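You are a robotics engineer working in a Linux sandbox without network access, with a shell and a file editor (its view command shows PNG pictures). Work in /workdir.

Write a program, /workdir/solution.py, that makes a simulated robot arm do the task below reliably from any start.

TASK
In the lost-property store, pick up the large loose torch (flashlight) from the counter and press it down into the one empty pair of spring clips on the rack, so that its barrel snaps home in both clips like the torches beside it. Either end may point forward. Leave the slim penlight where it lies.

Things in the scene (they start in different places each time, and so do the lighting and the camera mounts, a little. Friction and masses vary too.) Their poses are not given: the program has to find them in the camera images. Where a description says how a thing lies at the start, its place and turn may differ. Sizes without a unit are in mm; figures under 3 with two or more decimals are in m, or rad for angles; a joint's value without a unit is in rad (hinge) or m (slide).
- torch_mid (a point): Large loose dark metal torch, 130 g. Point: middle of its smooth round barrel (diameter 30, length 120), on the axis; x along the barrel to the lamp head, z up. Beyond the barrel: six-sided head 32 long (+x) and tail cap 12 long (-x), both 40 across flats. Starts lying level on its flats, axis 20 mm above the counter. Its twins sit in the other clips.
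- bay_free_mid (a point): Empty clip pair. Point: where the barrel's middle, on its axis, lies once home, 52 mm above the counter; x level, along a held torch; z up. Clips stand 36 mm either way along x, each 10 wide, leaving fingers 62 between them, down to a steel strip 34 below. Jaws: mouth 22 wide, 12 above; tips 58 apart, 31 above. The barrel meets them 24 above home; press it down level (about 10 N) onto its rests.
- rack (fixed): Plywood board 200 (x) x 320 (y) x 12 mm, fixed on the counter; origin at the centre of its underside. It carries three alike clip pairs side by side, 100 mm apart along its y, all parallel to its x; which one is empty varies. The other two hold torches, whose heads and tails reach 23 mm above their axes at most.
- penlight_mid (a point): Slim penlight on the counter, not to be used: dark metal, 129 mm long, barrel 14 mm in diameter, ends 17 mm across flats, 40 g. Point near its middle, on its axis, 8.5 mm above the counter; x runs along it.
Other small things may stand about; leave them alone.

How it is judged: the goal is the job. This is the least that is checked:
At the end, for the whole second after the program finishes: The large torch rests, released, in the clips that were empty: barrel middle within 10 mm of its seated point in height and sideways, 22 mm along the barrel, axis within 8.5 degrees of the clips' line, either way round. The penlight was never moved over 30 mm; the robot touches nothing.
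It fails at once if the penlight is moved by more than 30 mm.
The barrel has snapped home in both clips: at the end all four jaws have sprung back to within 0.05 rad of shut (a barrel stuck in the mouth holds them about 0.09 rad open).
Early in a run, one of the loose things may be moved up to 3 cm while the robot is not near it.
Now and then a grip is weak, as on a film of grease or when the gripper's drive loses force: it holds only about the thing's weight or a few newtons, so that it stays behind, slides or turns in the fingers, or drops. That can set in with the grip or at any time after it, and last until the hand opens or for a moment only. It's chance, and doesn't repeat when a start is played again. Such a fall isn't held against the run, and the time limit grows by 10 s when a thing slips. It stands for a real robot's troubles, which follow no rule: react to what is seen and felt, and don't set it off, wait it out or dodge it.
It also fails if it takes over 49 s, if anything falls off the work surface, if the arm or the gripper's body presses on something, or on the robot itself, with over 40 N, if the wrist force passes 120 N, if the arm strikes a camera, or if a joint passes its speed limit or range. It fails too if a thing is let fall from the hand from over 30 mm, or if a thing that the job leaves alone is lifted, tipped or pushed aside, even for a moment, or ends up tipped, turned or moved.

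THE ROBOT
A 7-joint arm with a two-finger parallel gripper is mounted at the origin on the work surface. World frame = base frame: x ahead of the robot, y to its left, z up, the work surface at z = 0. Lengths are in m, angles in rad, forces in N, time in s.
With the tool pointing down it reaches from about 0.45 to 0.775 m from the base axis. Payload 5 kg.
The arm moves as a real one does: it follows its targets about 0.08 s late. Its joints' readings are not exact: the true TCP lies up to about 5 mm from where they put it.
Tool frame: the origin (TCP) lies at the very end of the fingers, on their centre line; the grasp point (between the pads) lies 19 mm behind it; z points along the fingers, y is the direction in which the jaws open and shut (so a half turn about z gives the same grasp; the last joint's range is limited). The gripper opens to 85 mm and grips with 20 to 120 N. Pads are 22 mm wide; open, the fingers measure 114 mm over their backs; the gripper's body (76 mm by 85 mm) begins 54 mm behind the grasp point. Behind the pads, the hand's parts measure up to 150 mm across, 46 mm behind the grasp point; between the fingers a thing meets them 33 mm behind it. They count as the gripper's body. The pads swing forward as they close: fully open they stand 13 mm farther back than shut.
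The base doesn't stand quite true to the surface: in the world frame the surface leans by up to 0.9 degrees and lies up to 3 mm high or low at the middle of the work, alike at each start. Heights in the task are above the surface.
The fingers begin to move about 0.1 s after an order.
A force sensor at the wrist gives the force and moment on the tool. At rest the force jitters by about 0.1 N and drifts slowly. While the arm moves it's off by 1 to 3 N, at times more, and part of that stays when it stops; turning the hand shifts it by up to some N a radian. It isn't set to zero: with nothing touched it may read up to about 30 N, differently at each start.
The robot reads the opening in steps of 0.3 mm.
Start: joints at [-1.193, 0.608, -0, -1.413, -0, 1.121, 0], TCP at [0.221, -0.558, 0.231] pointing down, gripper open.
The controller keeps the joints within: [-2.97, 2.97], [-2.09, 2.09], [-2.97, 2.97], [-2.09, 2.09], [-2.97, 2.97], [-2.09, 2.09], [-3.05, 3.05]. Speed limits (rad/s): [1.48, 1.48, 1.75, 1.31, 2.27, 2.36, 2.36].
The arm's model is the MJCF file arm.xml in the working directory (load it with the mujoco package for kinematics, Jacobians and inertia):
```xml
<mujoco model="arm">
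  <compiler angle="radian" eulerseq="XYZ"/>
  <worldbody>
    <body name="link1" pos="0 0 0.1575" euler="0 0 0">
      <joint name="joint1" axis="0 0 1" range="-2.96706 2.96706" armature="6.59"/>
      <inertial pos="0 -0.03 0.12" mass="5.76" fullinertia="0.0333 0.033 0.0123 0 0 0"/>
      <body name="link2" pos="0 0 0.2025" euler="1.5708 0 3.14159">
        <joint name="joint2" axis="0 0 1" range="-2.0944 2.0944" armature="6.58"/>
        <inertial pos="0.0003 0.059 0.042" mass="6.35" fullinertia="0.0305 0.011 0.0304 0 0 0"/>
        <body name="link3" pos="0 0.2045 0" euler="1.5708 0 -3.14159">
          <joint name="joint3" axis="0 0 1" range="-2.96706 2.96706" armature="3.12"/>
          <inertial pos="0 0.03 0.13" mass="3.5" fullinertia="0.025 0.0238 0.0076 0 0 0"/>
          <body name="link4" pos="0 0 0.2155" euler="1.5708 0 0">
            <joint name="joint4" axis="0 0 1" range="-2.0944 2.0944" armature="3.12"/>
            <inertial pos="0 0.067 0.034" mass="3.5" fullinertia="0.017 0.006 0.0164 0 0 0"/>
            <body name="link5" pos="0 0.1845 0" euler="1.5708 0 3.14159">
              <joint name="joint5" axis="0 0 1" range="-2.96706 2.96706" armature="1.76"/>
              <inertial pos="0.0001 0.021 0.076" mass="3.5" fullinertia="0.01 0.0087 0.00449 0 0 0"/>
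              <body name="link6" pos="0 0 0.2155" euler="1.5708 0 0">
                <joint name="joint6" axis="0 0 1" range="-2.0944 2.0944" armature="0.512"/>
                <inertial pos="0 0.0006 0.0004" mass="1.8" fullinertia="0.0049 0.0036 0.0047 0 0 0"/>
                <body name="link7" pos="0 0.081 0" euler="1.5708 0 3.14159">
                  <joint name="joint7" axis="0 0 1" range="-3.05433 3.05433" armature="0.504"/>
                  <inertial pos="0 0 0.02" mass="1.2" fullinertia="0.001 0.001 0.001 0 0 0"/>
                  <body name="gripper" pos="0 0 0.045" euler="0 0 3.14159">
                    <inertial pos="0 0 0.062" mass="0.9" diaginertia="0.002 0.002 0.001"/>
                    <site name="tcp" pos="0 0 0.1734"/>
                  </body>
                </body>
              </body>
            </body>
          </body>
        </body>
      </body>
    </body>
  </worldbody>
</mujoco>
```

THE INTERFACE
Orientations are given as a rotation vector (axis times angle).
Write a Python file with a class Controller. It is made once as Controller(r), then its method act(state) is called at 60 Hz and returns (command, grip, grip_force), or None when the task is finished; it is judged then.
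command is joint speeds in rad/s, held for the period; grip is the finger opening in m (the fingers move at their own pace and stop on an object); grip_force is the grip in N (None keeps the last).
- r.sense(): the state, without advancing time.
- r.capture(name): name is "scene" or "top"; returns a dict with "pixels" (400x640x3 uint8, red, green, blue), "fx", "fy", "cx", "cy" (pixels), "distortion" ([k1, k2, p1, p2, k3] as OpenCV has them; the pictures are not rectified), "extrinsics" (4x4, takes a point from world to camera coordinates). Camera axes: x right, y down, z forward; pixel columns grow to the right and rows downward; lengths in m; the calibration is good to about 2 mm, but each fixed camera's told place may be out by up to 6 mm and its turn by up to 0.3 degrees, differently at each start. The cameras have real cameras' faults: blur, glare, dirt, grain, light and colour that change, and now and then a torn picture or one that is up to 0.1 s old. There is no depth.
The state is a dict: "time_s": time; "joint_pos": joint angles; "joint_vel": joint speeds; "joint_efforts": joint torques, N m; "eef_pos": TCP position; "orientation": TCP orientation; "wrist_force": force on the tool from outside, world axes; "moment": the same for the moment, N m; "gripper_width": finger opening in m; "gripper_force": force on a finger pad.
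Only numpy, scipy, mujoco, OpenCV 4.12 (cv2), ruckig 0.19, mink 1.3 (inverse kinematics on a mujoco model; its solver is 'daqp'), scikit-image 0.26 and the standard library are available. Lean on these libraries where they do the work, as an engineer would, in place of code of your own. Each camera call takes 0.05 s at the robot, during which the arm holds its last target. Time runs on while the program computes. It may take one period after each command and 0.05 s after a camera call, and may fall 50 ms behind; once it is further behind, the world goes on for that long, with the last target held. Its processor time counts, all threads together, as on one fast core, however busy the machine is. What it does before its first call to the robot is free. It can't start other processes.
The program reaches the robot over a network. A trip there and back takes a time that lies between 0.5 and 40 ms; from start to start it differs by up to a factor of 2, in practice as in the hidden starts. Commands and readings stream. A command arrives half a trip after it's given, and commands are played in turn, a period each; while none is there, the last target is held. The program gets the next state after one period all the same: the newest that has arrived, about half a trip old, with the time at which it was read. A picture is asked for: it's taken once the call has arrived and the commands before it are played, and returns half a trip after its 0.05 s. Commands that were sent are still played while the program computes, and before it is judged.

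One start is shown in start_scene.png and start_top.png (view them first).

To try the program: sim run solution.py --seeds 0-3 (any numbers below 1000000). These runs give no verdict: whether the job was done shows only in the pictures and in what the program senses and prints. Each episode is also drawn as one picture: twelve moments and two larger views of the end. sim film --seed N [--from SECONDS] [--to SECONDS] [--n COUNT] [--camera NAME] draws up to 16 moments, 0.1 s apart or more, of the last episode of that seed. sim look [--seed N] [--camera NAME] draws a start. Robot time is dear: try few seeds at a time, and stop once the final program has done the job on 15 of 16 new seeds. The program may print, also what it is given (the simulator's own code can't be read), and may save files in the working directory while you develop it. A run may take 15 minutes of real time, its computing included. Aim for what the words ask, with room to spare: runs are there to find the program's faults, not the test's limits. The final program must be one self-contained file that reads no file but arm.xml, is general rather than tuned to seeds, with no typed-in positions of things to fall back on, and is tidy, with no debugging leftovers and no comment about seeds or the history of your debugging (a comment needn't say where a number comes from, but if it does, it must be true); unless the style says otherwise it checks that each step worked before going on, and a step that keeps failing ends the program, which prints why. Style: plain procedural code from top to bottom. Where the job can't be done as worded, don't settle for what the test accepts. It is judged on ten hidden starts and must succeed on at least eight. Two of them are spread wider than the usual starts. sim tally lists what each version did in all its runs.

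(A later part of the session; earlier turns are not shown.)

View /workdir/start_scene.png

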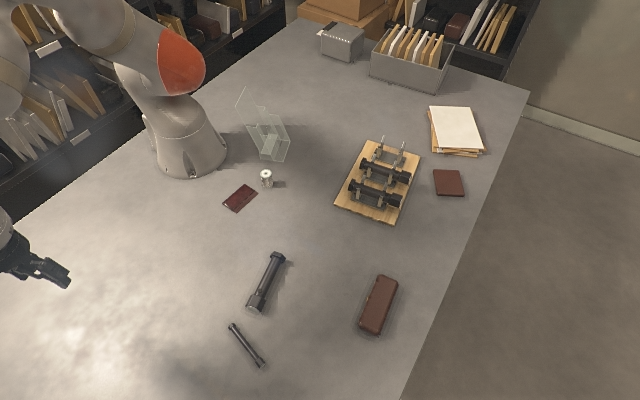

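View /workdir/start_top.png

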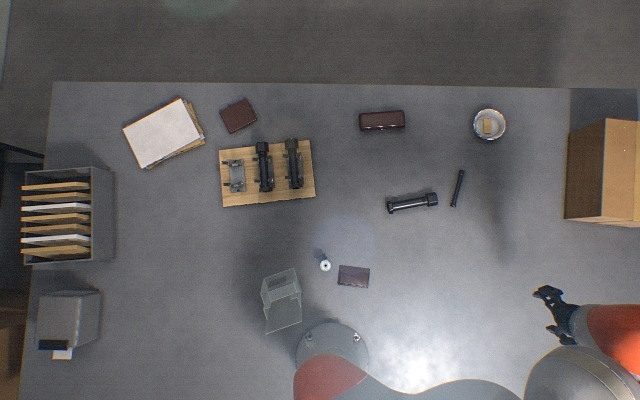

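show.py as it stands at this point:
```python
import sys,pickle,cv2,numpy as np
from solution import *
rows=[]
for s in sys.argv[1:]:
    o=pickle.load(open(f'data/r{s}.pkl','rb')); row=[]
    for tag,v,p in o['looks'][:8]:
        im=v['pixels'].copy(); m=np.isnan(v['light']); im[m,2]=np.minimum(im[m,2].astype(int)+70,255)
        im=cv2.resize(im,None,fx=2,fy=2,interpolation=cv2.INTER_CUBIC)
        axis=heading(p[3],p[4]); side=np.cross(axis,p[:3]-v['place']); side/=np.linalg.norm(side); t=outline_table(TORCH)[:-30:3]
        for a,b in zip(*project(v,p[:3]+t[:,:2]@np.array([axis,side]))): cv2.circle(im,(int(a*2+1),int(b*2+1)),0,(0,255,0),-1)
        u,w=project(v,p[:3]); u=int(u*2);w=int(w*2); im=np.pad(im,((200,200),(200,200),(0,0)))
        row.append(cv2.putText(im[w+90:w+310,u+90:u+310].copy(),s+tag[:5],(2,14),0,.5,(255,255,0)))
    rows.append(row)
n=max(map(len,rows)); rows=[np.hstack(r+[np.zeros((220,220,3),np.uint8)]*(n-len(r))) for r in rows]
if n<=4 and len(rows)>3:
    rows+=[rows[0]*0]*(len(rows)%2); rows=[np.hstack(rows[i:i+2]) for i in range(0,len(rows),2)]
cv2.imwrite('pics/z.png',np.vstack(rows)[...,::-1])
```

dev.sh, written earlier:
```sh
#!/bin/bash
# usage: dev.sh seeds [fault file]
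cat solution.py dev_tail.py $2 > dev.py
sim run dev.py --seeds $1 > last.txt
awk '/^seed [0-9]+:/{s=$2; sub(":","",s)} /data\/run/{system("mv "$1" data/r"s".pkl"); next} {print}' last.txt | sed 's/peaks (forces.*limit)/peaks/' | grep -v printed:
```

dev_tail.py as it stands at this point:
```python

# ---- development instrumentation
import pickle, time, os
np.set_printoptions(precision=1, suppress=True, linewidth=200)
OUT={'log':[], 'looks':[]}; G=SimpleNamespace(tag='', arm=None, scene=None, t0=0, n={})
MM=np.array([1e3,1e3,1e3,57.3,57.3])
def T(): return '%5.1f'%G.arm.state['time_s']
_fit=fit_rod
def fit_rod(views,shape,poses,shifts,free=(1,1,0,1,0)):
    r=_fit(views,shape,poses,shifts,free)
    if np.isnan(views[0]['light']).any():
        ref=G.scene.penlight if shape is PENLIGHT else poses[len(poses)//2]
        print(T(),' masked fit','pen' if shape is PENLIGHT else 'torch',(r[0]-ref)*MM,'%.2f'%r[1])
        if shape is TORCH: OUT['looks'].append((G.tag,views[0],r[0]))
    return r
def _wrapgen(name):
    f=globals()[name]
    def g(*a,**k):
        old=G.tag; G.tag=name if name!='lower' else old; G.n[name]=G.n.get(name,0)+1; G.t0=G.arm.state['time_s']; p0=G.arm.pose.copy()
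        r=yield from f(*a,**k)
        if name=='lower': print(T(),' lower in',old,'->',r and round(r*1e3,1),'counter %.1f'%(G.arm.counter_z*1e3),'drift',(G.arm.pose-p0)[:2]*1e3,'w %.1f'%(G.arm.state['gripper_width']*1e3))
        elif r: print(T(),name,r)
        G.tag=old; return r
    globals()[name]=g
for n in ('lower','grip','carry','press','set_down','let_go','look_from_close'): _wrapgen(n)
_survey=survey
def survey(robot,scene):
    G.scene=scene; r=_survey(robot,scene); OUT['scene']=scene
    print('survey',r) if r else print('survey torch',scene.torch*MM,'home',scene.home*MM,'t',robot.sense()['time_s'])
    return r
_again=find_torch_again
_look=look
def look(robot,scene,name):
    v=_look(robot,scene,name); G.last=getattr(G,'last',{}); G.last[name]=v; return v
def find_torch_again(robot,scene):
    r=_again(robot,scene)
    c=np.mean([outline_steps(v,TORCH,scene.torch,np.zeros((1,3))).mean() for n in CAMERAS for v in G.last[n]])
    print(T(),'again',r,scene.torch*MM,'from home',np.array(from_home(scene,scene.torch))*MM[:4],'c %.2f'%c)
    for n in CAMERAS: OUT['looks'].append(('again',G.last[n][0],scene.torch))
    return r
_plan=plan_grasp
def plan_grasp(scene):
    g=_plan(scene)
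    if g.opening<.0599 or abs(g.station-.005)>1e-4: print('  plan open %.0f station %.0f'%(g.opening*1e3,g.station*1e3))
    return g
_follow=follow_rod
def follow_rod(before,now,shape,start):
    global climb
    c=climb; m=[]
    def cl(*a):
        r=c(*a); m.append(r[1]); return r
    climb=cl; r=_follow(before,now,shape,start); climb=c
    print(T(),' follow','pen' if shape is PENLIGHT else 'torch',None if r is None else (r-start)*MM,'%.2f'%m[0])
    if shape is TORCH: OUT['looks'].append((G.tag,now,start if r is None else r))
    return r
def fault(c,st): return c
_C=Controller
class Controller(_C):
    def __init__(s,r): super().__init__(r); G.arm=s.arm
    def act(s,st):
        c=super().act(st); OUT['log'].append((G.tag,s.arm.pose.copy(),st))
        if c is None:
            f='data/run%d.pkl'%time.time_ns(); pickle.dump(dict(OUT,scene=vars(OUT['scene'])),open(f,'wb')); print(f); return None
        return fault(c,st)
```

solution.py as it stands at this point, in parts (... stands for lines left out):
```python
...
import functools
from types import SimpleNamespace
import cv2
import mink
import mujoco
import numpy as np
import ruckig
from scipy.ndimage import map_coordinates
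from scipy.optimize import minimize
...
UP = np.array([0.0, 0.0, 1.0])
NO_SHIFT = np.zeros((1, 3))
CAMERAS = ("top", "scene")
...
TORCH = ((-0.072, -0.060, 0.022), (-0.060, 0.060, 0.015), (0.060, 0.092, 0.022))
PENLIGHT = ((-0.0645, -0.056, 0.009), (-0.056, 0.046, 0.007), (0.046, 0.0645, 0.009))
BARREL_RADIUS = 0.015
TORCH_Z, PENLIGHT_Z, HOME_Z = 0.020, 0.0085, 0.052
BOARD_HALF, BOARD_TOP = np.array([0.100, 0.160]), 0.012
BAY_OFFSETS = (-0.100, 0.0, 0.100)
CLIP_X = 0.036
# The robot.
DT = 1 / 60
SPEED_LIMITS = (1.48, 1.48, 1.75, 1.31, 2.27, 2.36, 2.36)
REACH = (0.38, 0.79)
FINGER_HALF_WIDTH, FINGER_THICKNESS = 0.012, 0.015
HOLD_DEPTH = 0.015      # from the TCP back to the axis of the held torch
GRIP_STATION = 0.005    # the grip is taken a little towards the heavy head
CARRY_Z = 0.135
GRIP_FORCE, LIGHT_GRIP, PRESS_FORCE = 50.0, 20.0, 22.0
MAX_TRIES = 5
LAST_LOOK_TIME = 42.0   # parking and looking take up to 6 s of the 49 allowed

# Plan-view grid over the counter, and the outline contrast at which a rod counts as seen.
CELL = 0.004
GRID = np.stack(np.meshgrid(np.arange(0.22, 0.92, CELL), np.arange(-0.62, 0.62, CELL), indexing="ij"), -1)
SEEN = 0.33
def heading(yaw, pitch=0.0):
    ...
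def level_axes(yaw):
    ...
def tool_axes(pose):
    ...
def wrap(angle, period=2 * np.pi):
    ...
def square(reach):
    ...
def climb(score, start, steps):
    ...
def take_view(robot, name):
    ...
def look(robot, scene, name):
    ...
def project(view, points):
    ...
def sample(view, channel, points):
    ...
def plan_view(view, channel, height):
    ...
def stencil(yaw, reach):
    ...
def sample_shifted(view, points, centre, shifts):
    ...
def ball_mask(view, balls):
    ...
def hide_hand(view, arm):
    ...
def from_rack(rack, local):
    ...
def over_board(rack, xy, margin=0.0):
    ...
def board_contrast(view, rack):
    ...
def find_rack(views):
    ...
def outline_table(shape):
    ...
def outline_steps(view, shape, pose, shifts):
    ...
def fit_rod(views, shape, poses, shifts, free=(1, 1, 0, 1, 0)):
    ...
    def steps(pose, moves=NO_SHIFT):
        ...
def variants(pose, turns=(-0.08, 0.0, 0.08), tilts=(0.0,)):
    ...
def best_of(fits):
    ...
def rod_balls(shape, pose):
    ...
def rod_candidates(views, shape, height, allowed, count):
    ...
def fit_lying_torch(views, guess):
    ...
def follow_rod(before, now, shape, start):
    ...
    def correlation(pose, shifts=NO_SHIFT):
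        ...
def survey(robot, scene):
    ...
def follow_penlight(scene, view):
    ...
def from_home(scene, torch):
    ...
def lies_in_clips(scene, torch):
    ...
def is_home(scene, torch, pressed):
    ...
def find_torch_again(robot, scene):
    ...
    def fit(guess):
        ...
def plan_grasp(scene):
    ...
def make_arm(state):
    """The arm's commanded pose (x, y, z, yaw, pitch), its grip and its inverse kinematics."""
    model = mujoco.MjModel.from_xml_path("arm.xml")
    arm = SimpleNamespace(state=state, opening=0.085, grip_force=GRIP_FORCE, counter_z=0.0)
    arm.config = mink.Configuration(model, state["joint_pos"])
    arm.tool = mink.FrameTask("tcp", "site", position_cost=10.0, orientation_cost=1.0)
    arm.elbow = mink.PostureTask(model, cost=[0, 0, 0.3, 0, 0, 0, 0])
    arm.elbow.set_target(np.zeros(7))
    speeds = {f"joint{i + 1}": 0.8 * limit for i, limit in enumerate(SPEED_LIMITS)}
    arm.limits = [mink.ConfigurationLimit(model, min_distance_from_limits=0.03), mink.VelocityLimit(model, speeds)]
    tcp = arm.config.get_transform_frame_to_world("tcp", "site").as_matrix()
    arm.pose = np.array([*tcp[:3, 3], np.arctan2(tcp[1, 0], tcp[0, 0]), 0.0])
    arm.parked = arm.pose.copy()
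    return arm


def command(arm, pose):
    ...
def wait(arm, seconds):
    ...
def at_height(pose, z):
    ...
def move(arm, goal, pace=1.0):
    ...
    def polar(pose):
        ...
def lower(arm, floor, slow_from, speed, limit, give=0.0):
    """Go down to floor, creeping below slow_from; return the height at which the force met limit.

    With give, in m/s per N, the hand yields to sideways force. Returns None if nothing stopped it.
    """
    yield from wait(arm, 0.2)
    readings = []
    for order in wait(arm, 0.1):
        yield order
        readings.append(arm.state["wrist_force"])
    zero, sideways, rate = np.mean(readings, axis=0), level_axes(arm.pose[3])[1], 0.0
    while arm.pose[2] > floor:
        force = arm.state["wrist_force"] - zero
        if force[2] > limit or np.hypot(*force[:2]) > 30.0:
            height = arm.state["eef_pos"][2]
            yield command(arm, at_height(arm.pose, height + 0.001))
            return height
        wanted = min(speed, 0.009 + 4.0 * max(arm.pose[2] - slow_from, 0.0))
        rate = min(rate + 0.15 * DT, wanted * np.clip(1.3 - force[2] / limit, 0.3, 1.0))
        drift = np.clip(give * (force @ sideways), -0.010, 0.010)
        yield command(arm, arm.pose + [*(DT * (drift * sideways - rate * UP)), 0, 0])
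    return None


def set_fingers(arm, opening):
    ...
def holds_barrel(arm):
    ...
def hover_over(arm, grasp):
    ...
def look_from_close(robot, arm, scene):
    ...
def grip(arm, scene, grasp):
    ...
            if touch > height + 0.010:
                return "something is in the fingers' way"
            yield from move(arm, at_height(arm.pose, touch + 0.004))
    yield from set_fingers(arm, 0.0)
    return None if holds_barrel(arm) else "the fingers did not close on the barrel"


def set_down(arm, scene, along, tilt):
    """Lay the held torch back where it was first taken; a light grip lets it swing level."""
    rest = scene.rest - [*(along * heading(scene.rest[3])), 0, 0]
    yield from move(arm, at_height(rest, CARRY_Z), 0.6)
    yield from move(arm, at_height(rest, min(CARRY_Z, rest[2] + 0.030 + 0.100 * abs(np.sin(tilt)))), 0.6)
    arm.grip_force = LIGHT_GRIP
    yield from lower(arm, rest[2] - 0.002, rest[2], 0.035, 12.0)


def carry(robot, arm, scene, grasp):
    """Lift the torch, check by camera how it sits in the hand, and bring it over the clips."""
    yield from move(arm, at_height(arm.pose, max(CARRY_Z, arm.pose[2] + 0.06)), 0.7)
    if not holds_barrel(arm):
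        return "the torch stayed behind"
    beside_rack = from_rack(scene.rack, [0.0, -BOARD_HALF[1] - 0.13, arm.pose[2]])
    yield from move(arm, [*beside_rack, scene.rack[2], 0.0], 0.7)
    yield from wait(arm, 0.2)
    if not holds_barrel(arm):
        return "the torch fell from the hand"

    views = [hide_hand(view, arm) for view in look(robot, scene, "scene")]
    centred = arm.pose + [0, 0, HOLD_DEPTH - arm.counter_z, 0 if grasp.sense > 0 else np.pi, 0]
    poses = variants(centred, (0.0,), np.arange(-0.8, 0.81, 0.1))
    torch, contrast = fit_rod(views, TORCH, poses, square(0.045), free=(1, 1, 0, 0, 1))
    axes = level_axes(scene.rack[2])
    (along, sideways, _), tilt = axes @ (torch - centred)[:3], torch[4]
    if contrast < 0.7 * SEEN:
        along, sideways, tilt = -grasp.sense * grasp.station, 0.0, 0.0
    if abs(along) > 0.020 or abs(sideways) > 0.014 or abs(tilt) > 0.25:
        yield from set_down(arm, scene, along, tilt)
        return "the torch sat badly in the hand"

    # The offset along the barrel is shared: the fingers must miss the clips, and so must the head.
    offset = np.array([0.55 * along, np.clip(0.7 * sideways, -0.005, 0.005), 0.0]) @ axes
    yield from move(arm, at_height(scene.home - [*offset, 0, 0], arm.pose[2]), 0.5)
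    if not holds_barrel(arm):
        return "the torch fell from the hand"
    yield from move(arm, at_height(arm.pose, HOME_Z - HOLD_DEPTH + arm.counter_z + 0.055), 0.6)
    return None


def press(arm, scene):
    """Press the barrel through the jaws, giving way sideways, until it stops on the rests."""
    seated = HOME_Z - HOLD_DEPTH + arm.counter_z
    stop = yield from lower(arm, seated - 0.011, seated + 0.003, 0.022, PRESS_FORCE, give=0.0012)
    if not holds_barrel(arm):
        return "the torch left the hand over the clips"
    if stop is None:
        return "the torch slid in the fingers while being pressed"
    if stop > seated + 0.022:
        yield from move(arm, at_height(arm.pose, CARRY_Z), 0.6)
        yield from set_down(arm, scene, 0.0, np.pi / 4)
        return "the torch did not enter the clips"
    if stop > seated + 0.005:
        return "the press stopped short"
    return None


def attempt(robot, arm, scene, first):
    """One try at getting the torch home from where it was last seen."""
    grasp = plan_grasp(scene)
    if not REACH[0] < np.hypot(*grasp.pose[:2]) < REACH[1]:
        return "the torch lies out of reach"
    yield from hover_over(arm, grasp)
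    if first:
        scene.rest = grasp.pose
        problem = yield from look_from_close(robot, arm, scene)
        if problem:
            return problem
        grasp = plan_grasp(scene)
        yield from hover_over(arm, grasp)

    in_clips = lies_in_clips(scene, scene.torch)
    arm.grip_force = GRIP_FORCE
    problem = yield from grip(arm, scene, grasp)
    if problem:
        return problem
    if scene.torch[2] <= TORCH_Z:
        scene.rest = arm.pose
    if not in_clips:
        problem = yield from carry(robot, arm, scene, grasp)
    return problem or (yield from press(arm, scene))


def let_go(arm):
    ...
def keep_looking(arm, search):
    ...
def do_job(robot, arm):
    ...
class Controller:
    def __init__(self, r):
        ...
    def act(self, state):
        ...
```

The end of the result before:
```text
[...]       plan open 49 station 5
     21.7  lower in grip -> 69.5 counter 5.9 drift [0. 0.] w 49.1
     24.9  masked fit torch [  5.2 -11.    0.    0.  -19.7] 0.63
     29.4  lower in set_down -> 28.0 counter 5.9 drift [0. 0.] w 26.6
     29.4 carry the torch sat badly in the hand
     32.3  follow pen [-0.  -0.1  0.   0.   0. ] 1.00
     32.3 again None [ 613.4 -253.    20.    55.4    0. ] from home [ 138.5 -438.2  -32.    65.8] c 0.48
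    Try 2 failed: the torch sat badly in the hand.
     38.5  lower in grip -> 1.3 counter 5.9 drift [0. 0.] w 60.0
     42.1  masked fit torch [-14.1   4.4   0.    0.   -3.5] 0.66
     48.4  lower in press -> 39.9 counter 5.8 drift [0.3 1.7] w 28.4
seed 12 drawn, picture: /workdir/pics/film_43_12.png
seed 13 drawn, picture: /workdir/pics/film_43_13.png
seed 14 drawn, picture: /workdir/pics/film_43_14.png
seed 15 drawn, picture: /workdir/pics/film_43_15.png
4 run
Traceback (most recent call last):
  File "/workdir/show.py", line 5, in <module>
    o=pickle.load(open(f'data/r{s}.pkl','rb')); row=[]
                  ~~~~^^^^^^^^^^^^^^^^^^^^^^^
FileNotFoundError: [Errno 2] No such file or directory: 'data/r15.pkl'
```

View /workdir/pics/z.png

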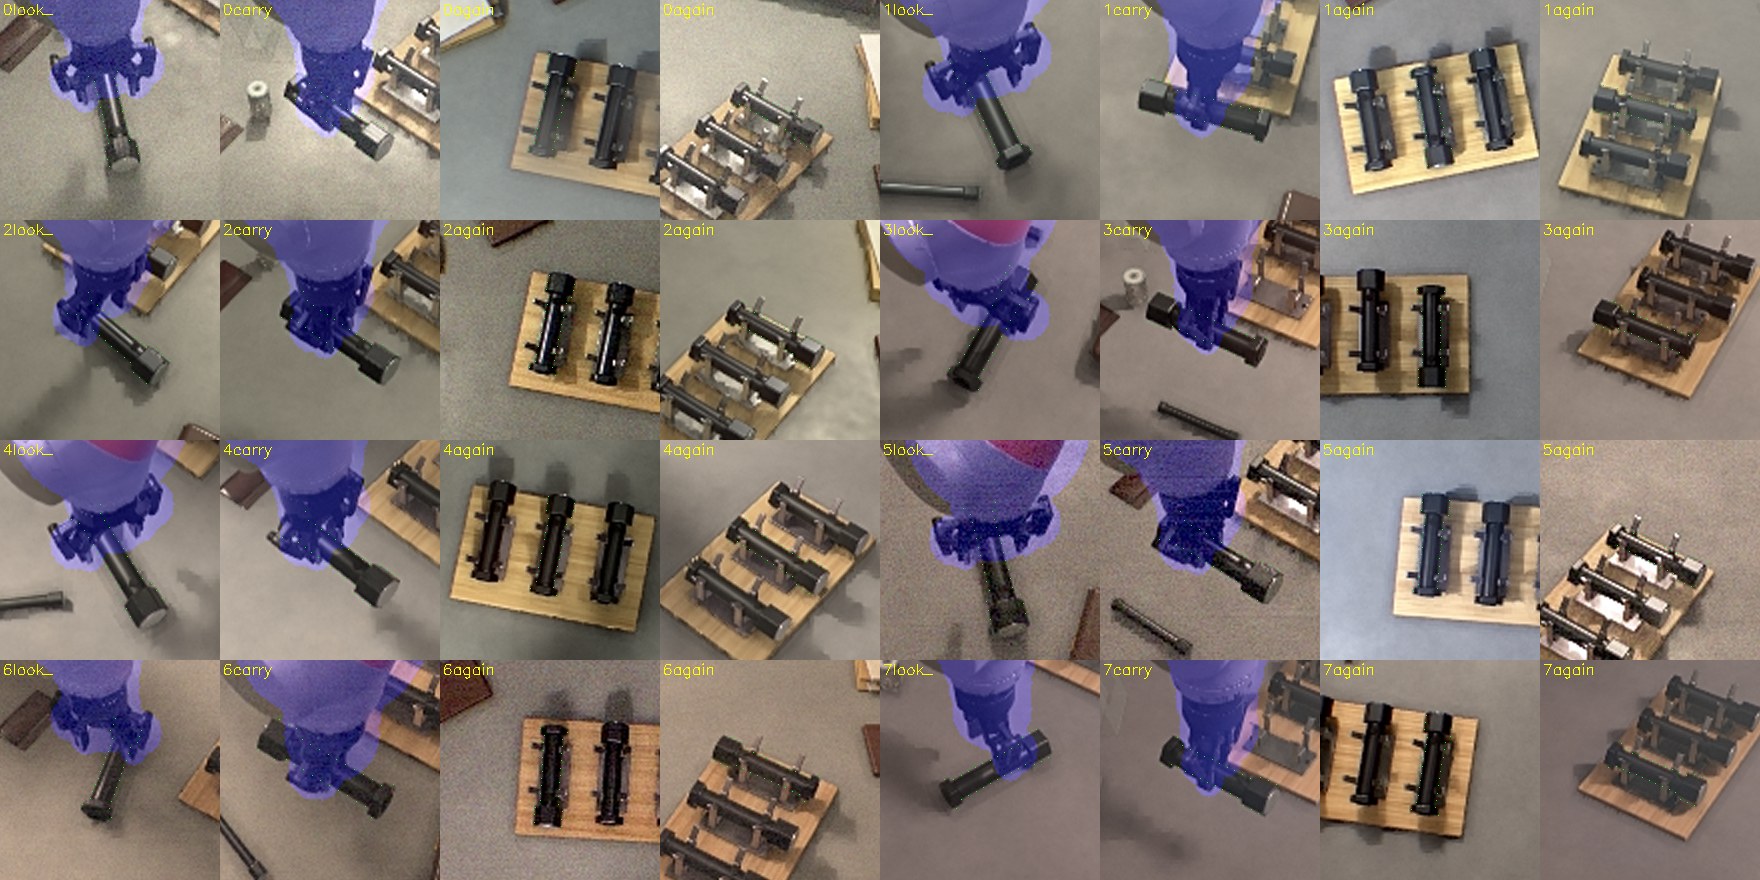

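```bash
cd /workdir; python show.py 13 14; sim film --seed 13 --from 20.5 --to 29.5 --n 16 --camera scene; sim film --seed 14 --from 20.5 --to 31 --n 16 --camera scene;  python - <<'E'
import pickle,numpy as np
np.set_printoptions(precision=1,suppress=True,linewidth=200)
for s in (13,14):
  o=pickle.load(open(f'data/r{s}.pkl','rb')); L=o['log']; w0=None
  for i,(tag,p,st) in enumerate(L):
    w=np.r_[st['wrist_force'],st['moment']*100]
    if 21<st['time_s']<23.8 or 27<st['time_s']<30 and s==14:
      if w0 is None: w0=w
      if i%6==0: print(tag,'%.2f'%st['time_s'],st['eef_pos']*1e3,w-w0,'%.1f %.1f'%(st['gripper_width']*1e3,st['gripper_force']))
E
```

View /workdir/pics/z.png

```text
picture: /workdir/pics/part_2_13.png
picture: /workdir/pics/part_3_14.png
grip 21.09 [621.5 232.5  45.7] [ 0.3 -0.1  0.   0.1 -0.7 -1.6] 49.1 0.0
grip 21.19 [621.6 232.6  42.3] [ 0.5  2.7  2.  42.3 -5.2 -1.4] 49.1 1.3
grip 21.29 [621.6 232.7  39. ] [ 0.8  3.   1.6 44.5 -4.5 -2.2] 49.1 1.3
grip 21.39 [621.6 232.7  35.6] [ 0.2  2.4  2.1 44.5 -3.4 -1.8] 49.1 1.3
grip 21.49 [621.6 232.7  32.2] [ 0.4  2.4  1.6 44.8 -4.4 -1.9] 49.1 1.3
grip 21.59 [621.6 232.7  28.8] [ 0.3  2.7  1.2 43.9 -4.6 -1.7] 49.1 1.3
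grip 21.69 [621.5 232.7  26.1] [ 0.2  2.6  1.7 43.9 -2.  -0.2] 49.1 1.3
grip 21.79 [621.5 232.7  24.2] [ 0.4  2.7  1.6 42.7 -2.8 -1. ] 49.1 1.4
grip 21.89 [621.7 232.9  23.3] [ -2.1   5.1  15.6  12.   48.8 -14.5] 49.1 7.9
grip 21.99 [621.8 232.9  23.2] [ 0.7  1.4  5.1 -0.4 -2.3 -1.1] 43.1 2.2
grip 22.09 [621.5 232.5  22.7] [ -4.1  -1.3  28.6 -40.4  93.5  31.2] 28.7 43.6
grip 22.19 [621.7 232.6  22.9] [ -0.6  -0.3   8.2 -12.3  19.   10.3] 28.4 48.8
carry 22.29 [621.7 232.6  22.9] [ -0.6  -0.2   8.1 -12.2  18.7   9.7] 28.4 48.8
carry 22.39 [621.5 232.5  23.4] [ 0.1  0.1 -2.2 -0.5 -1.9 -0.5] 28.4 49.2
carry 22.49 [621.3 232.4  27.6] [-0.1  0.3 -2.8  0.  -3.   0.4] 28.4 49.2
carry 22.59 [621.3 232.4  37.2] [ 0.2  0.2 -2.6 -0.1 -3.7 -0.8] 28.4 49.2
carry 22.69 [621.3 232.4  51.8] [ 0.6  0.7 -3.  -1.2 -2.3 -1.9] 28.4 49.2
carry 22.79 [621.4 232.4  69.1] [  -0.1   -4.2   -6.3 -109.7  -20.6   24.9] 28.4 49.6
carry 22.89 [621.1 232.   86.1] [ -0.4  -4.2 -13.4 -90.5 -30.2  19.5] 28.2 50.3
carry 22.99 [621.3 231.9 103.4] [   4.2   -4.8  -12.1 -119.2 -132.    13.8] 28.2 50.3
carry 23.09 [621.8 232.  118.8] [   4.6   -2.6   -9.1  -81.9 -150.6    9.9] 28.2 50.0
carry 23.19 [621.9 232.1 129. ] [   4.7   -3.2   -7.9  -91.6 -151.1   13. ] 28.2 49.8
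carry 23.29 [621.9 232.2 134. ] [   5.2   -3.2   -6.3  -88.6 -161.4   10.9] 28.2 49.8
carry 23.39 [622.  232.  134.9] [   5.7   -1.6   -5.6  -51.1 -167.5    7.7] 28.2 49.9
carry 23.49 [622.2 228.6 135. ] [   8.4   15.5   -4.7  338.1 -206.5  -34.8] 28.2 50.3
carry 23.59 [623.3 213.  135.3] [  13.2   24.6   -4.5  610.7 -380.9  -99.4] 28.2 71.0
carry 23.69 [623.8 182.5 135.9] [   9.5   22.4   17.4  524.8 -117.3  -14.5] 27.7 61.5
carry 23.79 [621.  138.  135.5] [-0.5 -0.4 -2.9 -2.6  4.  -0.7] 27.7 52.5
grip 21.09 [526.1 282.   52.3] [ 0.2  0.1  0.2 -0.1  2.   0.1] 49.1 0.0
grip 21.19 [526.1 282.   48.8] [ 0.   0.2  0.  -0.7  0.4  0.8] 49.1 0.0
grip 21.29 [526.1 282.   45.3] [-0.1  0.1  0.1 -0.2  1.4 -1.3] 49.1 0.0
grip 21.39 [526.1 282.   41.8] [ 0.  -0.1  0.1 -0.9  1.1 -0.3] 49.1 0.0
grip 21.49 [526.1 282.   38.3] [ 0.2 -0.2  0.2  0.2  0.5  0.5] 49.1 0.0
grip 21.59 [526.1 282.   34.8] [ 0.3  0.1 -0.1  0.   0.1 -0.7] 49.1 0.0
grip 21.69 [526.  282.   31.5] [ 0.2 -0.2  0.2 -0.   0.5  0.4] 49.1 0.0
grip 21.79 [526.  282.   29.1] [0.4 0.  0.2 0.8 1.1 0.2] 49.1 0.0
grip 21.89 [526.  282.   27.4] [ 0.3 -0.2  0.1  0.2  1.3 -0.5] 49.1 0.0
grip 21.99 [526.  282.   26.5] [ 0.2 -0.1 -0.2 -1.1  0.1  0.8] 49.1 0.0
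grip 22.09 [526.1 281.8  26.5] [  0.4  -3.7   3.4 -78.9  -8.3  -2.1] 38.4 1.7
grip 22.19 [526.4 281.4  26.8] [  -1.7   -9.8   19.  -227.5   27.   -60.4] 30.3 46.7
carry 22.29 [526.4 281.4  26.9] [  -1.6   -9.6   18.6 -224.7   27.2  -60.8] 30.0 46.7
carry 22.39 [526.4 281.4  26.9] [  -1.3   -9.4   16.6 -221.8   19.7  -59.9] 30.0 46.8
carry 22.49 [526.3 281.1  28.1] [   2.7  -10.2   -3.2 -211.   -61.   -34.3] 29.8 47.1
carry 22.59 [526.  281.   33.9] [   2.5   -9.6   -4.6 -199.5  -38.9  -31.3] 29.8 47.1
carry 22.69 [525.9 281.1  45.2] [   2.3   -8.8   -4.4 -181.7  -30.3  -27.6] 29.8 47.0
carry 22.79 [526.  281.2  61.2] [  1.2  -4.4  -2.9 -47.9   6.3 -11. ] 29.8 45.7
carry 22.89 [526.  280.   78.2] [   3.9  -18.9  -10.9 -427.   -67.4  -57.2] 28.4 50.0
carry 22.99 [526.  280.5  95.7] [  -1.1   -9.    -4.6 -239.4   -5.6  -36.8] 28.2 52.5
carry 23.09 [526.1 281.8 112.7] [ 0.   1.2 -0.3  1.7 -0.9 -0.9] 28.2 49.4
carry 23.19 [526.2 282.  125.3] [  0.8   0.2  -1.1  -6.8 -23.6  -0.8] 28.2 49.6
carry 23.29 [526.2 282.  132.5] [-0.2 -0.  -0.1 -0.2  3.3  1.1] 28.2 49.3
carry 23.39 [526.1 282.  134.8] [ 0.1 -0.2 -0.9 -2.   1.6  0.5] 28.2 49.3
carry 23.49 [526.4 281.2 135. ] [-0.9  1.7 -1.3 12.2  7.9  0.1] 28.2 49.3
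carry 23.59 [529.9 273.4 134.9] [-0.3  2.6 -2.3 15.9  9.7  1. ] 28.2 49.3
carry 23.69 [537.9 254.2 134.9] [-0.5  2.5 -1.7 17.1  7.5 -0.9] 28.2 49.3
carry 23.79 [549.5 223.3 135. ] [-0.1  2.5  1.3 31.9 -2.1  5.8] 28.2 49.4
set_down 27.04 [ 515.  -219.5   93.2] [-0.  -0.4 -2.  -2.8  4.1  1.8] 27.1 52.6
set_down 27.14 [ 515.  -219.5   93. ] [ 0.  -0.2 -1.4 -3.5  4.2  0.7] 27.1 52.5
set_down 27.24 [ 515.1 -219.5   93. ] [ 0.1 -0.3 -1.5 -3.3  3.9  1.5] 27.1 52.5
set_down 27.34 [ 515.1 -219.5   93. ] [ 0.2 -0.2 -1.5 -1.3  4.   1.5] 27.1 52.5
set_down 27.44 [ 515.1 -219.5   92.6] [ 0.4 -0.2 -0.9 -3.1  2.8  0.9] 27.1 52.5
set_down 27.54 [ 515.1 -219.5   90.9] [ 0.2 -0.1 -1.  -3.4  4.1 -0.1] 27.1 52.5
set_down 27.64 [ 515.1 -219.5   87.8] [ 0.3 -0.2 -1.  -2.2  2.9  1. ] 27.1 52.5
set_down 27.74 [ 515.1 -219.5   84.3] [-0.3 -0.2 -1.1 -2.9  3.8  1. ] 27.1 52.5
set_down 27.84 [ 515.1 -219.5   80.8] [-0.3  0.  -1.4 -3.2  3.3  1. ] 27.1 52.5
set_down 27.94 [ 515.1 -219.5   77.3] [-0.4 -0.1 -1.3 -2.7  3.4  2.5] 27.1 52.5
set_down 28.04 [ 515.1 -219.5   73.8] [ 0.1 -0.5 -0.8 -2.3  3.4  1.7] 27.1 52.6
set_down 28.14 [ 515.1 -219.5   70.4] [-0.4 -0.5  1.6  2.9  2.2  1.8] 27.1 53.3
set_down 28.24 [ 515.2 -219.6   66.9] [-0.9 -0.4  4.2  8.9  1.8  2.1] 27.1 54.1
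set_down 28.34 [ 515.2 -219.6   63.8] [-1.7 -0.9  6.8 16.5  9.7  9.1] 27.1 55.0
set_down 28.44 [ 515.2 -219.6   61.2] [-1.5 -0.4  5.9 25.3 -0.   4.8] 27.1 54.9
set_down 28.54 [ 515.3 -219.6   58.9] [ -0.8  -1.1   5.8   5.4 -13.1  -2.9] 27.1 54.8
set_down 28.64 [ 515.3 -219.6   56.6] [-0.8 -1.6  6.2 10.6 -9.5  0.9] 27.1 55.0
set_down 28.74 [ 515.2 -219.6   54.3] [-1.2 -0.7  6.2 18.3 -8.   4.5] 27.1 54.9
set_down 28.84 [ 515.2 -219.6   52. ] [-1.2 -0.8  6.7 20.9 -7.7  3.5] 27.1 54.9
set_down 28.94 [ 515.2 -219.6   49.6] [ -0.2  -1.4   5.5   1.6 -33.1  -5.3] 27.1 54.7
set_down 29.04 [ 515.3 -219.6   47.3] [ -0.6  -1.2   6.1   4.  -25.4  -2.7] 27.1 54.7
set_down 29.14 [ 515.3 -219.6   44.9] [ -0.9  -1.3   6.4   9.6 -20.9  -3. ] 27.1 54.7
set_down 29.24 [ 515.3 -219.6   42.6] [ -0.7  -1.3   6.   10.  -22.5  -2. ] 27.1 54.6
set_down 29.34 [ 515.3 -219.6   40.2] [ -0.5  -1.3   5.8   8.6 -24.1  -1.1] 27.1 54.4
set_down 29.44 [ 515.3 -219.6   37.8] [ -0.7  -1.6   5.8   8.3 -26.   -1.4] 27.1 54.2
set_down 29.54 [ 515.3 -219.6   35.3] [ -0.8  -1.7   5.8   8.  -24.4  -2. ] 27.1 53.9
set_down 29.64 [ 515.3 -219.6   32.8] [ -1.   -1.3   5.9  14.2 -19.6  -0.6] 27.1 53.6
set_down 29.74 [ 515.3 -219.6   30.3] [ -1.2  -1.    5.8  15.3 -19.7   1.1] 27.1 53.2
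set_down 29.84 [ 515.3 -219.6   27.8] [ -1.   -1.3   5.6  14.  -18.4   0.1] 27.1 52.3
let_go 29.94 [ 515.4 -219.8   25.5] [ -7.5  -1.2  46.6  52.9 158.1  -4.3] 27.1 56.9
```

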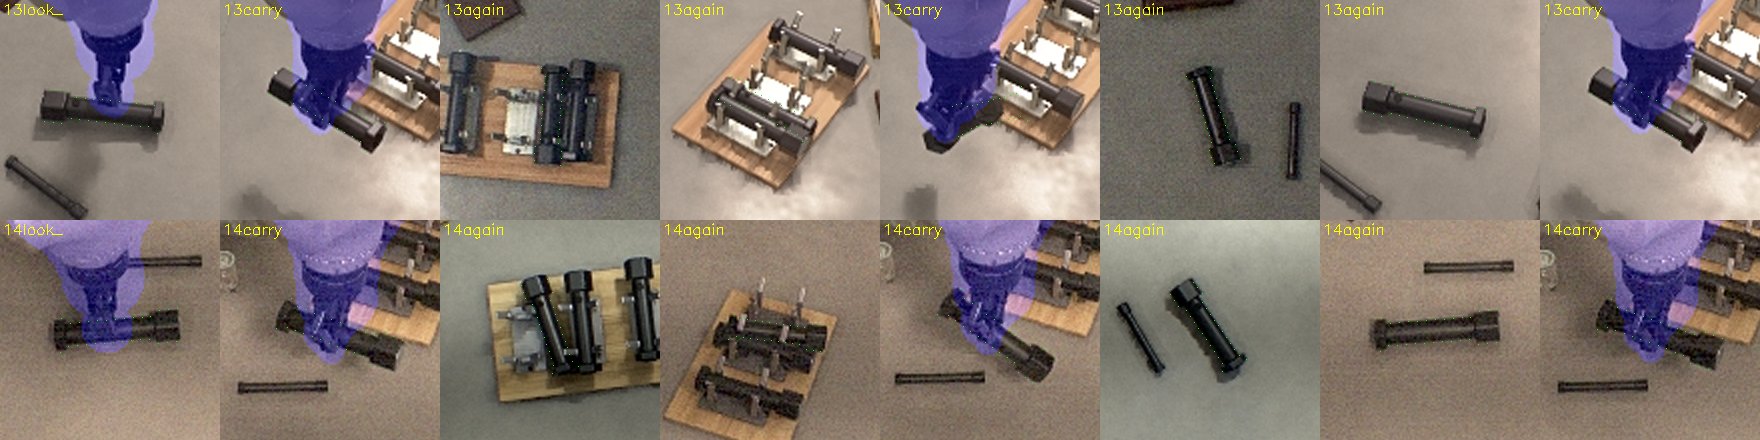

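```bash
cd /workdir; python - <<'E'
s=open('solution.py').read()
def rep(a,b):
    global s
    assert s.count(a)==1,a
    s=s.replace(a,b)
rep("GRIP_FORCE, LIGHT_GRIP, PRESS_FORCE = 50.0, 20.0, 22.0","GRIP_FORCE, PRESS_FORCE = 50.0, 28.0\nLIGHT_GRIP = 30.0       # lets a torch that is in only one clip swing level as it is pressed")
rep("position_cost=10.0","position_cost=25.0")
rep("wanted = min(speed, 0.009 + 4.0 *","wanted = min(speed, 0.011 + 5.0 *")
a=s.index("def set_down"); b=s.index("def carry")
s=s[:a]+'''def set_down(arm, scene, along, tilt):
    """Lay the held torch back where it was last taken off the counter.

    The wrist takes out some of its tilt in the hand; the counter swings it the rest of the way.
    """
    rest = scene.rest - [*(along * heading(scene.rest[3])), 0, np.clip(tilt, -0.45, 0.45)]
    clear = rest[2] + 0.030 + 0.100 * abs(np.sin(tilt))
    yield from move(arm, at_height(rest, max(arm.pose[2], clear)), 0.7)
    yield from move(arm, at_height(rest, clear), 0.7)
    yield from lower(arm, rest[2] - 0.002, rest[2], 0.040, 15.0)


'''+s[b:]
rep('''    yield from move(arm, at_height(arm.pose, max(CARRY_Z, arm.pose[2] + 0.06)), 0.7)
''','''    snag_room = 0.050 * over_board(scene.rack, arm.pose[:2])    # the jaws may tilt it on the way out
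    yield from move(arm, at_height(arm.pose, CARRY_Z + snag_room), 0.7)
''')
rep("set_down(arm, scene, along, tilt)\n        return","set_down(arm, scene, along, grasp.sense * tilt)\n        return")
rep("at_height(scene.home - [*offset, 0, 0], arm.pose[2]), 0.5)","at_height(scene.home - [*offset, 0, 0], CARRY_Z), 0.6)")
rep("arm.grip_force = GRIP_FORCE\n","arm.grip_force = LIGHT_GRIP if in_clips else GRIP_FORCE\n")
# after a blocked press, measure the tilt instead of guessing it
a=s.index('    views = [hide_hand(view, arm) for view in look'); b=s.index("    if abs(along) > 0.020")
body=s[a:b]
rep(body,"")
a=s.index("    beside_rack = "); b=s.index("    if abs(along) > 0.020")
s=s[:a]+'''    along, sideways, tilt = yield from inspect_hold(robot, arm, scene, grasp)
    if not holds_barrel(arm):
        return "the torch fell from the hand"
'''+s[b:]
rep("set_down(arm, scene, along, grasp.sense * tilt)","set_down(arm, scene, along, tilt)")
rep("0.0]) @ axes\n    yield from move(arm, at_height(scene.home","0.0]) @ level_axes(scene.rack[2])\n    yield from move(arm, at_height(scene.home")
rep("def set_down(",'''def inspect_hold(robot, arm, scene, grasp):
    """Show the held torch to the camera beside the rack; return its offsets in the hand and its tilt."""
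    beside_rack = from_rack(scene.rack, [0.0, -BOARD_HALF[1] - 0.13, arm.pose[2]])
    yield from move(arm, [*beside_rack, scene.rack[2], 0.0], 0.7)
    yield from wait(arm, 0.2)
    views = [hide_hand(view, arm) for view in look(robot, scene, "scene")]
    centred = arm.pose + [0, 0, HOLD_DEPTH - arm.counter_z, 0 if grasp.sense > 0 else np.pi, 0]
    poses = variants(centred, (0.0,), np.arange(-1.0, 1.01, 0.1))
    torch, contrast = fit_rod(views, TORCH, poses, square(0.045), free=(1, 1, 0, 0, 1))
    if contrast < 0.7 * SEEN:
        return -grasp.sense * grasp.station, 0.0, 0.0
    along, sideways, _ = level_axes(scene.rack[2]) @ (torch - centred)[:3]
    return along, sideways, grasp.sense * torch[4]


def set_down(''')
rep("def press(arm, scene):","def press(robot, arm, scene, grasp):")
rep("press(arm, scene))","press(robot, arm, scene, grasp))")
rep('''        yield from move(arm, at_height(arm.pose, CARRY_Z), 0.6)
        yield from set_down(arm, scene, 0.0, np.pi / 4)
''','''        yield from move(arm, at_height(arm.pose, CARRY_Z + SNAG_ROOM), 0.7)
        along, _, tilt = yield from inspect_hold(robot, arm, scene, grasp)
        yield from set_down(arm, scene, along, tilt)
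''')
rep("    snag_room = 0.050 * over_board(scene.rack, arm.pose[:2])    # the jaws may tilt it on the way out\n","")
rep("CARRY_Z + snag_room","CARRY_Z + SNAG_ROOM * over_board(scene.rack, arm.pose[:2])")
rep("CARRY_Z = 0.135\n","CARRY_Z = 0.135\nSNAG_ROOM = 0.050       # extra lift out of the rack, whose jaws may tilt the torch in the hand\n")
open('solution.py','w').write(s)
s=open('dev_tail.py').read()
s=s.replace("elif r: print","elif r and name!='inspect_hold': print").replace("'set_down',","'set_down','inspect_hold',")
open('dev_tail.py','w').write(s)
E
cat > f_tilt.py <<'E'
_g=grip
def grip(arm,scene,grasp):
    if G.n.get('grip',0)==0:
        yield from move(arm,arm.pose+[0,0,0,0,0.72*grasp.sense]+[*(-0.010*grasp.sense*heading(arm.pose[3])),0,0])
        yield from lower(arm,-.02,.02,.04,3.); yield from move(arm,arm.pose+[0,0,.005,0,0]); arm.counter_z=.005
        yield from set_fingers(arm,0.); G.n['grip']=1; scene.torch[2]=.0201; return None
    return (yield from _g(arm,scene,grasp))
E
cat > f_late.py <<'E'
# torch tilted in the hand, unnoticed by the in-hand check
_g=grip
def grip(arm,scene,grasp):
    if G.n.get('grip',0)==0:
        yield from move(arm,arm.pose+[0,0,0,0,0.5*grasp.sense]+[*(-0.007*grasp.sense*heading(arm.pose[3])),0,0])
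    return (yield from _g(arm,scene,grasp))
_i=inspect_hold
def inspect_hold(*a):
    r=yield from _i(*a)
    return (r[0],0,0) if G.n['inspect_hold']==1 else r
E
cat > f_half.py <<'E'
# let go with the barrel snapped into one clip only
_p=press
def press(robot,arm,scene,grasp):
    if G.n.get('press',0)==0:
        G.n['press']=1
        yield from move(arm,arm.pose+[*(0.004*heading(arm.pose[3])),0,0.3])
        yield from lower(arm,0.04,0.056,0.02,16,give=.001); return 'injected'
    return (yield from _p(robot,arm,scene,grasp))
E
./dev.sh 16-17 f_tilt.py; ./dev.sh 18-19 f_late.py; ./dev.sh 20-21 f_half.py; python show.py 16 17 18 19 20 21
```

View /workdir/pics/z.png

```text
seed 16: ran (50.86 s, 3.13 s of it while the program computed)
  peaks: {'wrist_N': 46.06, 'joint_speed': 0.8}
    survey torch [ 443.4 -282.3   20.    56.1    0. ] home [600.1  66.1  52.   -3.7   0. ] t 1.9
      4.3  follow torch [ -6.8 -17.8   0.    0.5   0. ] 0.94
      4.3  follow pen [-2.1 -0.1  0.   0.7  0. ] 0.84
      9.4  lower in  -> 7.4 counter 0.0 drift [0. 0.] w 60.0
     13.7  masked fit torch [ 15.6  -7.7   0.    0.  -48.6] 0.76
     19.1  lower in set_down -> 9.7 counter 5.0 drift [0. 0.] w 28.7
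     19.1 carry the torch sat badly in the hand
     22.2  follow pen [ 0. -0.  0. -0.  0.] 1.00
     22.2 again None [ 440.4 -282.3   20.    55.1    0. ] from home [-137.1 -357.9  -32.    58.7] c 0.56
    Try 1 failed: the torch sat badly in the hand.
     28.4  lower in grip -> 0.1 counter 5.0 drift [0. 0.] w 60.0
     30.4 carry the torch stayed behind
     33.0  follow pen [-0. -0.  0. -0.  0.] 1.00
     33.0 again None [ 438.1 -280.9   20.    53.9    0. ] from home [-139.4 -356.7  -32.    57.6] c 0.55
    Try 2 failed: the torch stayed behind.
     39.1  lower in grip -> 0.1 counter 4.7 drift [0. 0.] w 60.0
     42.8  masked fit torch [-5.1 -2.   0.   0.  -2.8] 0.58
     48.2  lower in press -> 40.7 counter 4.7 drift [0.1 1. ] w 28.4
    Done: the torch was felt to seat (try 3); no time is left to look.
seed 17: ran (42.48 s, 2.93 s of it while the program computed)
  peaks: {'wrist_N': 35.86, 'joint_speed': 0.67}
    survey torch [ 480.9 -348.    20.   224.6    0. ] home [543.3  94.   52.   -2.8   0. ] t 2.3083
      4.6  follow torch [0.1 0.4 0.  0.  0. ] 0.99
      4.6  follow pen [-0.  -0.3  0.  -0.2  0. ] 0.99
      9.6  lower in  -> 5.7 counter 0.0 drift [0. 0.] w 60.0
     13.9  masked fit torch [-13.4  -2.9   0.    0.  -42.1] 0.89
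     19.2  lower in set_down -> 8.8 counter 5.0 drift [0. 0.] w 28.7
     19.2 carry the torch sat badly in the hand
     22.2  follow pen [-0.1  0.   0.  -0.1  0. ] 1.00
     22.2 again None [ 474.6 -346.    20.   223.8    0. ] from home [ -47.4 -442.8  -32.    46.6] c 0.66
    Try 1 failed: the torch sat badly in the hand.
     28.2  lower in grip -> 1.0 counter 5.0 drift [0. 0.] w 60.0
     32.0  masked fit torch [-1.6  2.9  0.   0.  -1.5] 0.75
     37.3  lower in press -> 40.1 counter 5.5 drift [0.1 2.1] w 28.4
     40.6 again None [546.4  95.8  52.4 177.3  -0.9] from home [3.  2.  0.4 0. ] c 0.70
    Done: the torch is home in its clips (try 2).
seed 16 drawn, picture: /workdir/pics/film_45_16.png
seed 17 drawn, picture: /workdir/pics/film_45_17.png
2 run
seed 18: ran (21.72 s, 1.26 s of it while the program computed)
  peaks: {'wrist_N': 29.8, 'joint_speed': 0.67}
    survey torch [ 379.1 -224.6   20.   314.2    0. ] home [589.7 156.6  52.   -9.6   0. ] t 1.5
      3.6  follow torch [ 0.3 -0.5  0.  -0.3  0. ] 0.93
      3.6  follow pen [ 0.  -0.2  0.   0.4  0. ] 0.99
      7.5  lower in grip -> 6.0 counter 0.0 drift [0. 0.] w 60.0
     11.3  masked fit torch [ 2.4 -0.7  0.   0.  -9.4] 0.61
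     16.5  lower in press -> 46.5 counter 10.5 drift [0.4 2.3] w 28.2
     19.9 again None [590.7 161.   45.6  -9.6  -0.2] from home [ 0.3  4.5 -6.4  0. ] c 0.66
    Done: the torch is home in its clips (try 1).
seed 19: ran (23.82 s, 2.01 s of it while the program computed)
  peaks: {'wrist_N': 30.71, 'joint_speed': 0.79}
    survey torch [ 618.7 -155.5   20.    14.8    0. ] home [554.3 117.1  52.  -10.1   0. ] t 2.2083
      4.6  follow torch [-0.3  0.1  0.   0.2  0. ] 0.96
      4.6  follow pen [-0.1  0.2  0.   0.1  0. ] 1.00
      8.7  lower in grip -> 5.1 counter 0.0 drift [0. 0.] w 60.0
     12.5  masked fit torch [  9.1   1.3   0.    0.  -38.5] 0.79
     18.7  lower in press -> 40.6 counter 9.7 drift [-0.1 -0.6] w 28.4
     22.0 again None [561.4 114.6  56.   -9.5  -0.5] from home [ 7.4 -1.2  4.   0.6] c 0.74
    Done: the torch is home in its clips (try 1).
seed 18 drawn, picture: /workdir/pics/film_47_18.png
seed 19 drawn, picture: /workdir/pics/film_47_19.png
2 run
seed 20: ran (43.89 s, 2.54 s of it while the program computed)
  peaks: {'wrist_N': 32.97, 'joint_speed': 0.73}
    survey torch [ 427.9 -236.    20.   245.7    0. ] home [526.6 315.   52.    0.5   0. ] t 1.4083
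      3.9  follow torch [-0.4  0.2  0.   0.2  0. ] 0.98
      3.9  follow pen [ 0.6 -0.9  0.   0.8  0. ] 0.93
      7.2  lower in grip -> -0.3 counter 0.0 drift [0. 0.] w 60.0
     11.2  masked fit torch [ 5.5 -4.1  0.   0.   1.4] 0.83
     17.8  lower in  -> 49.6 counter 4.2 drift [-0.   3.8] w 28.4
     21.4  follow pen [ 0.2 -0.1  0.  -0.1  0. ] 0.98
     21.4 again None [531.8 316.1  65.5 180.6 -18.3] from home [ 5.2  1.1 13.5  0.1] c 0.76
    Try 1 failed: injected.
     27.3  lower in grip -> None counter 4.2 drift [0. 0.] w 60.0
     29.9  lower in press -> None counter 4.2 drift [-0.   0.1] w 29.2
     29.9 press the torch slid in the fingers while being pressed
     33.6  follow pen [ 0.2 -0.1  0.  -0.1  0. ] 0.98
     33.6 again None [531.9 315.8  60.  179.8 -12.4] from home [ 5.3  0.7  8.  -0.8] c 0.74
    Try 2 failed: the torch slid in the fingers while being pressed.
     39.6  lower in grip -> None counter 4.2 drift [0. 0.] w 60.0
     41.3  lower in press -> 40.0 counter 4.2 drift [-0.  -0.8] w 29.0
    Done: the torch was felt to seat (try 3); no time is left to look.
seed 21: ran (33.15 s, 2.08 s of it while the program computed)
  peaks: {'wrist_N': 30.58, 'joint_speed': 0.71}
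    survey torch [ 430.  -198.7   20.    78.1    0. ] home [585.5  82.7  52.   -9.6   0. ] t 1.4417
      4.0  follow torch [-0.   0.9  0.  -0.2  0. ] 0.93
      4.0  follow pen [ 0.1 -0.   0.   0.   0. ] 1.00
      7.3  lower in grip -> -0.7 counter 0.0 drift [0. 0.] w 60.0
     11.5  masked fit torch [-13.2   3.9   0.    0.   -3.8] 0.50
     17.3  lower in  -> 52.1 counter 3.9 drift [-0.3 -2. ] w 28.4
     20.6  follow pen [-0.  0.  0. -0.  0.] 1.00
     20.6 again None [583.1  84.1  60.  349.8  14.9] from home [-2.6  1.   8.  -0.6] c 0.55
    Try 1 failed: injected.
     26.2  lower in grip -> None counter 3.9 drift [0. 0.] w 60.0
     28.1  lower in press -> 38.5 counter 3.9 drift [0.  0.3] w 29.0
     31.4 again None [585.8  84.4  46.7  -8.9  -1.3] from home [-0.   1.8 -5.3  0.7] c 0.51
    Done: the torch is home in its clips (try 2).
seed 20 drawn, picture: /workdir/pics/film_49_20.png
seed 21 drawn, picture: /workdir/pics/film_49_21.png
2 run
```

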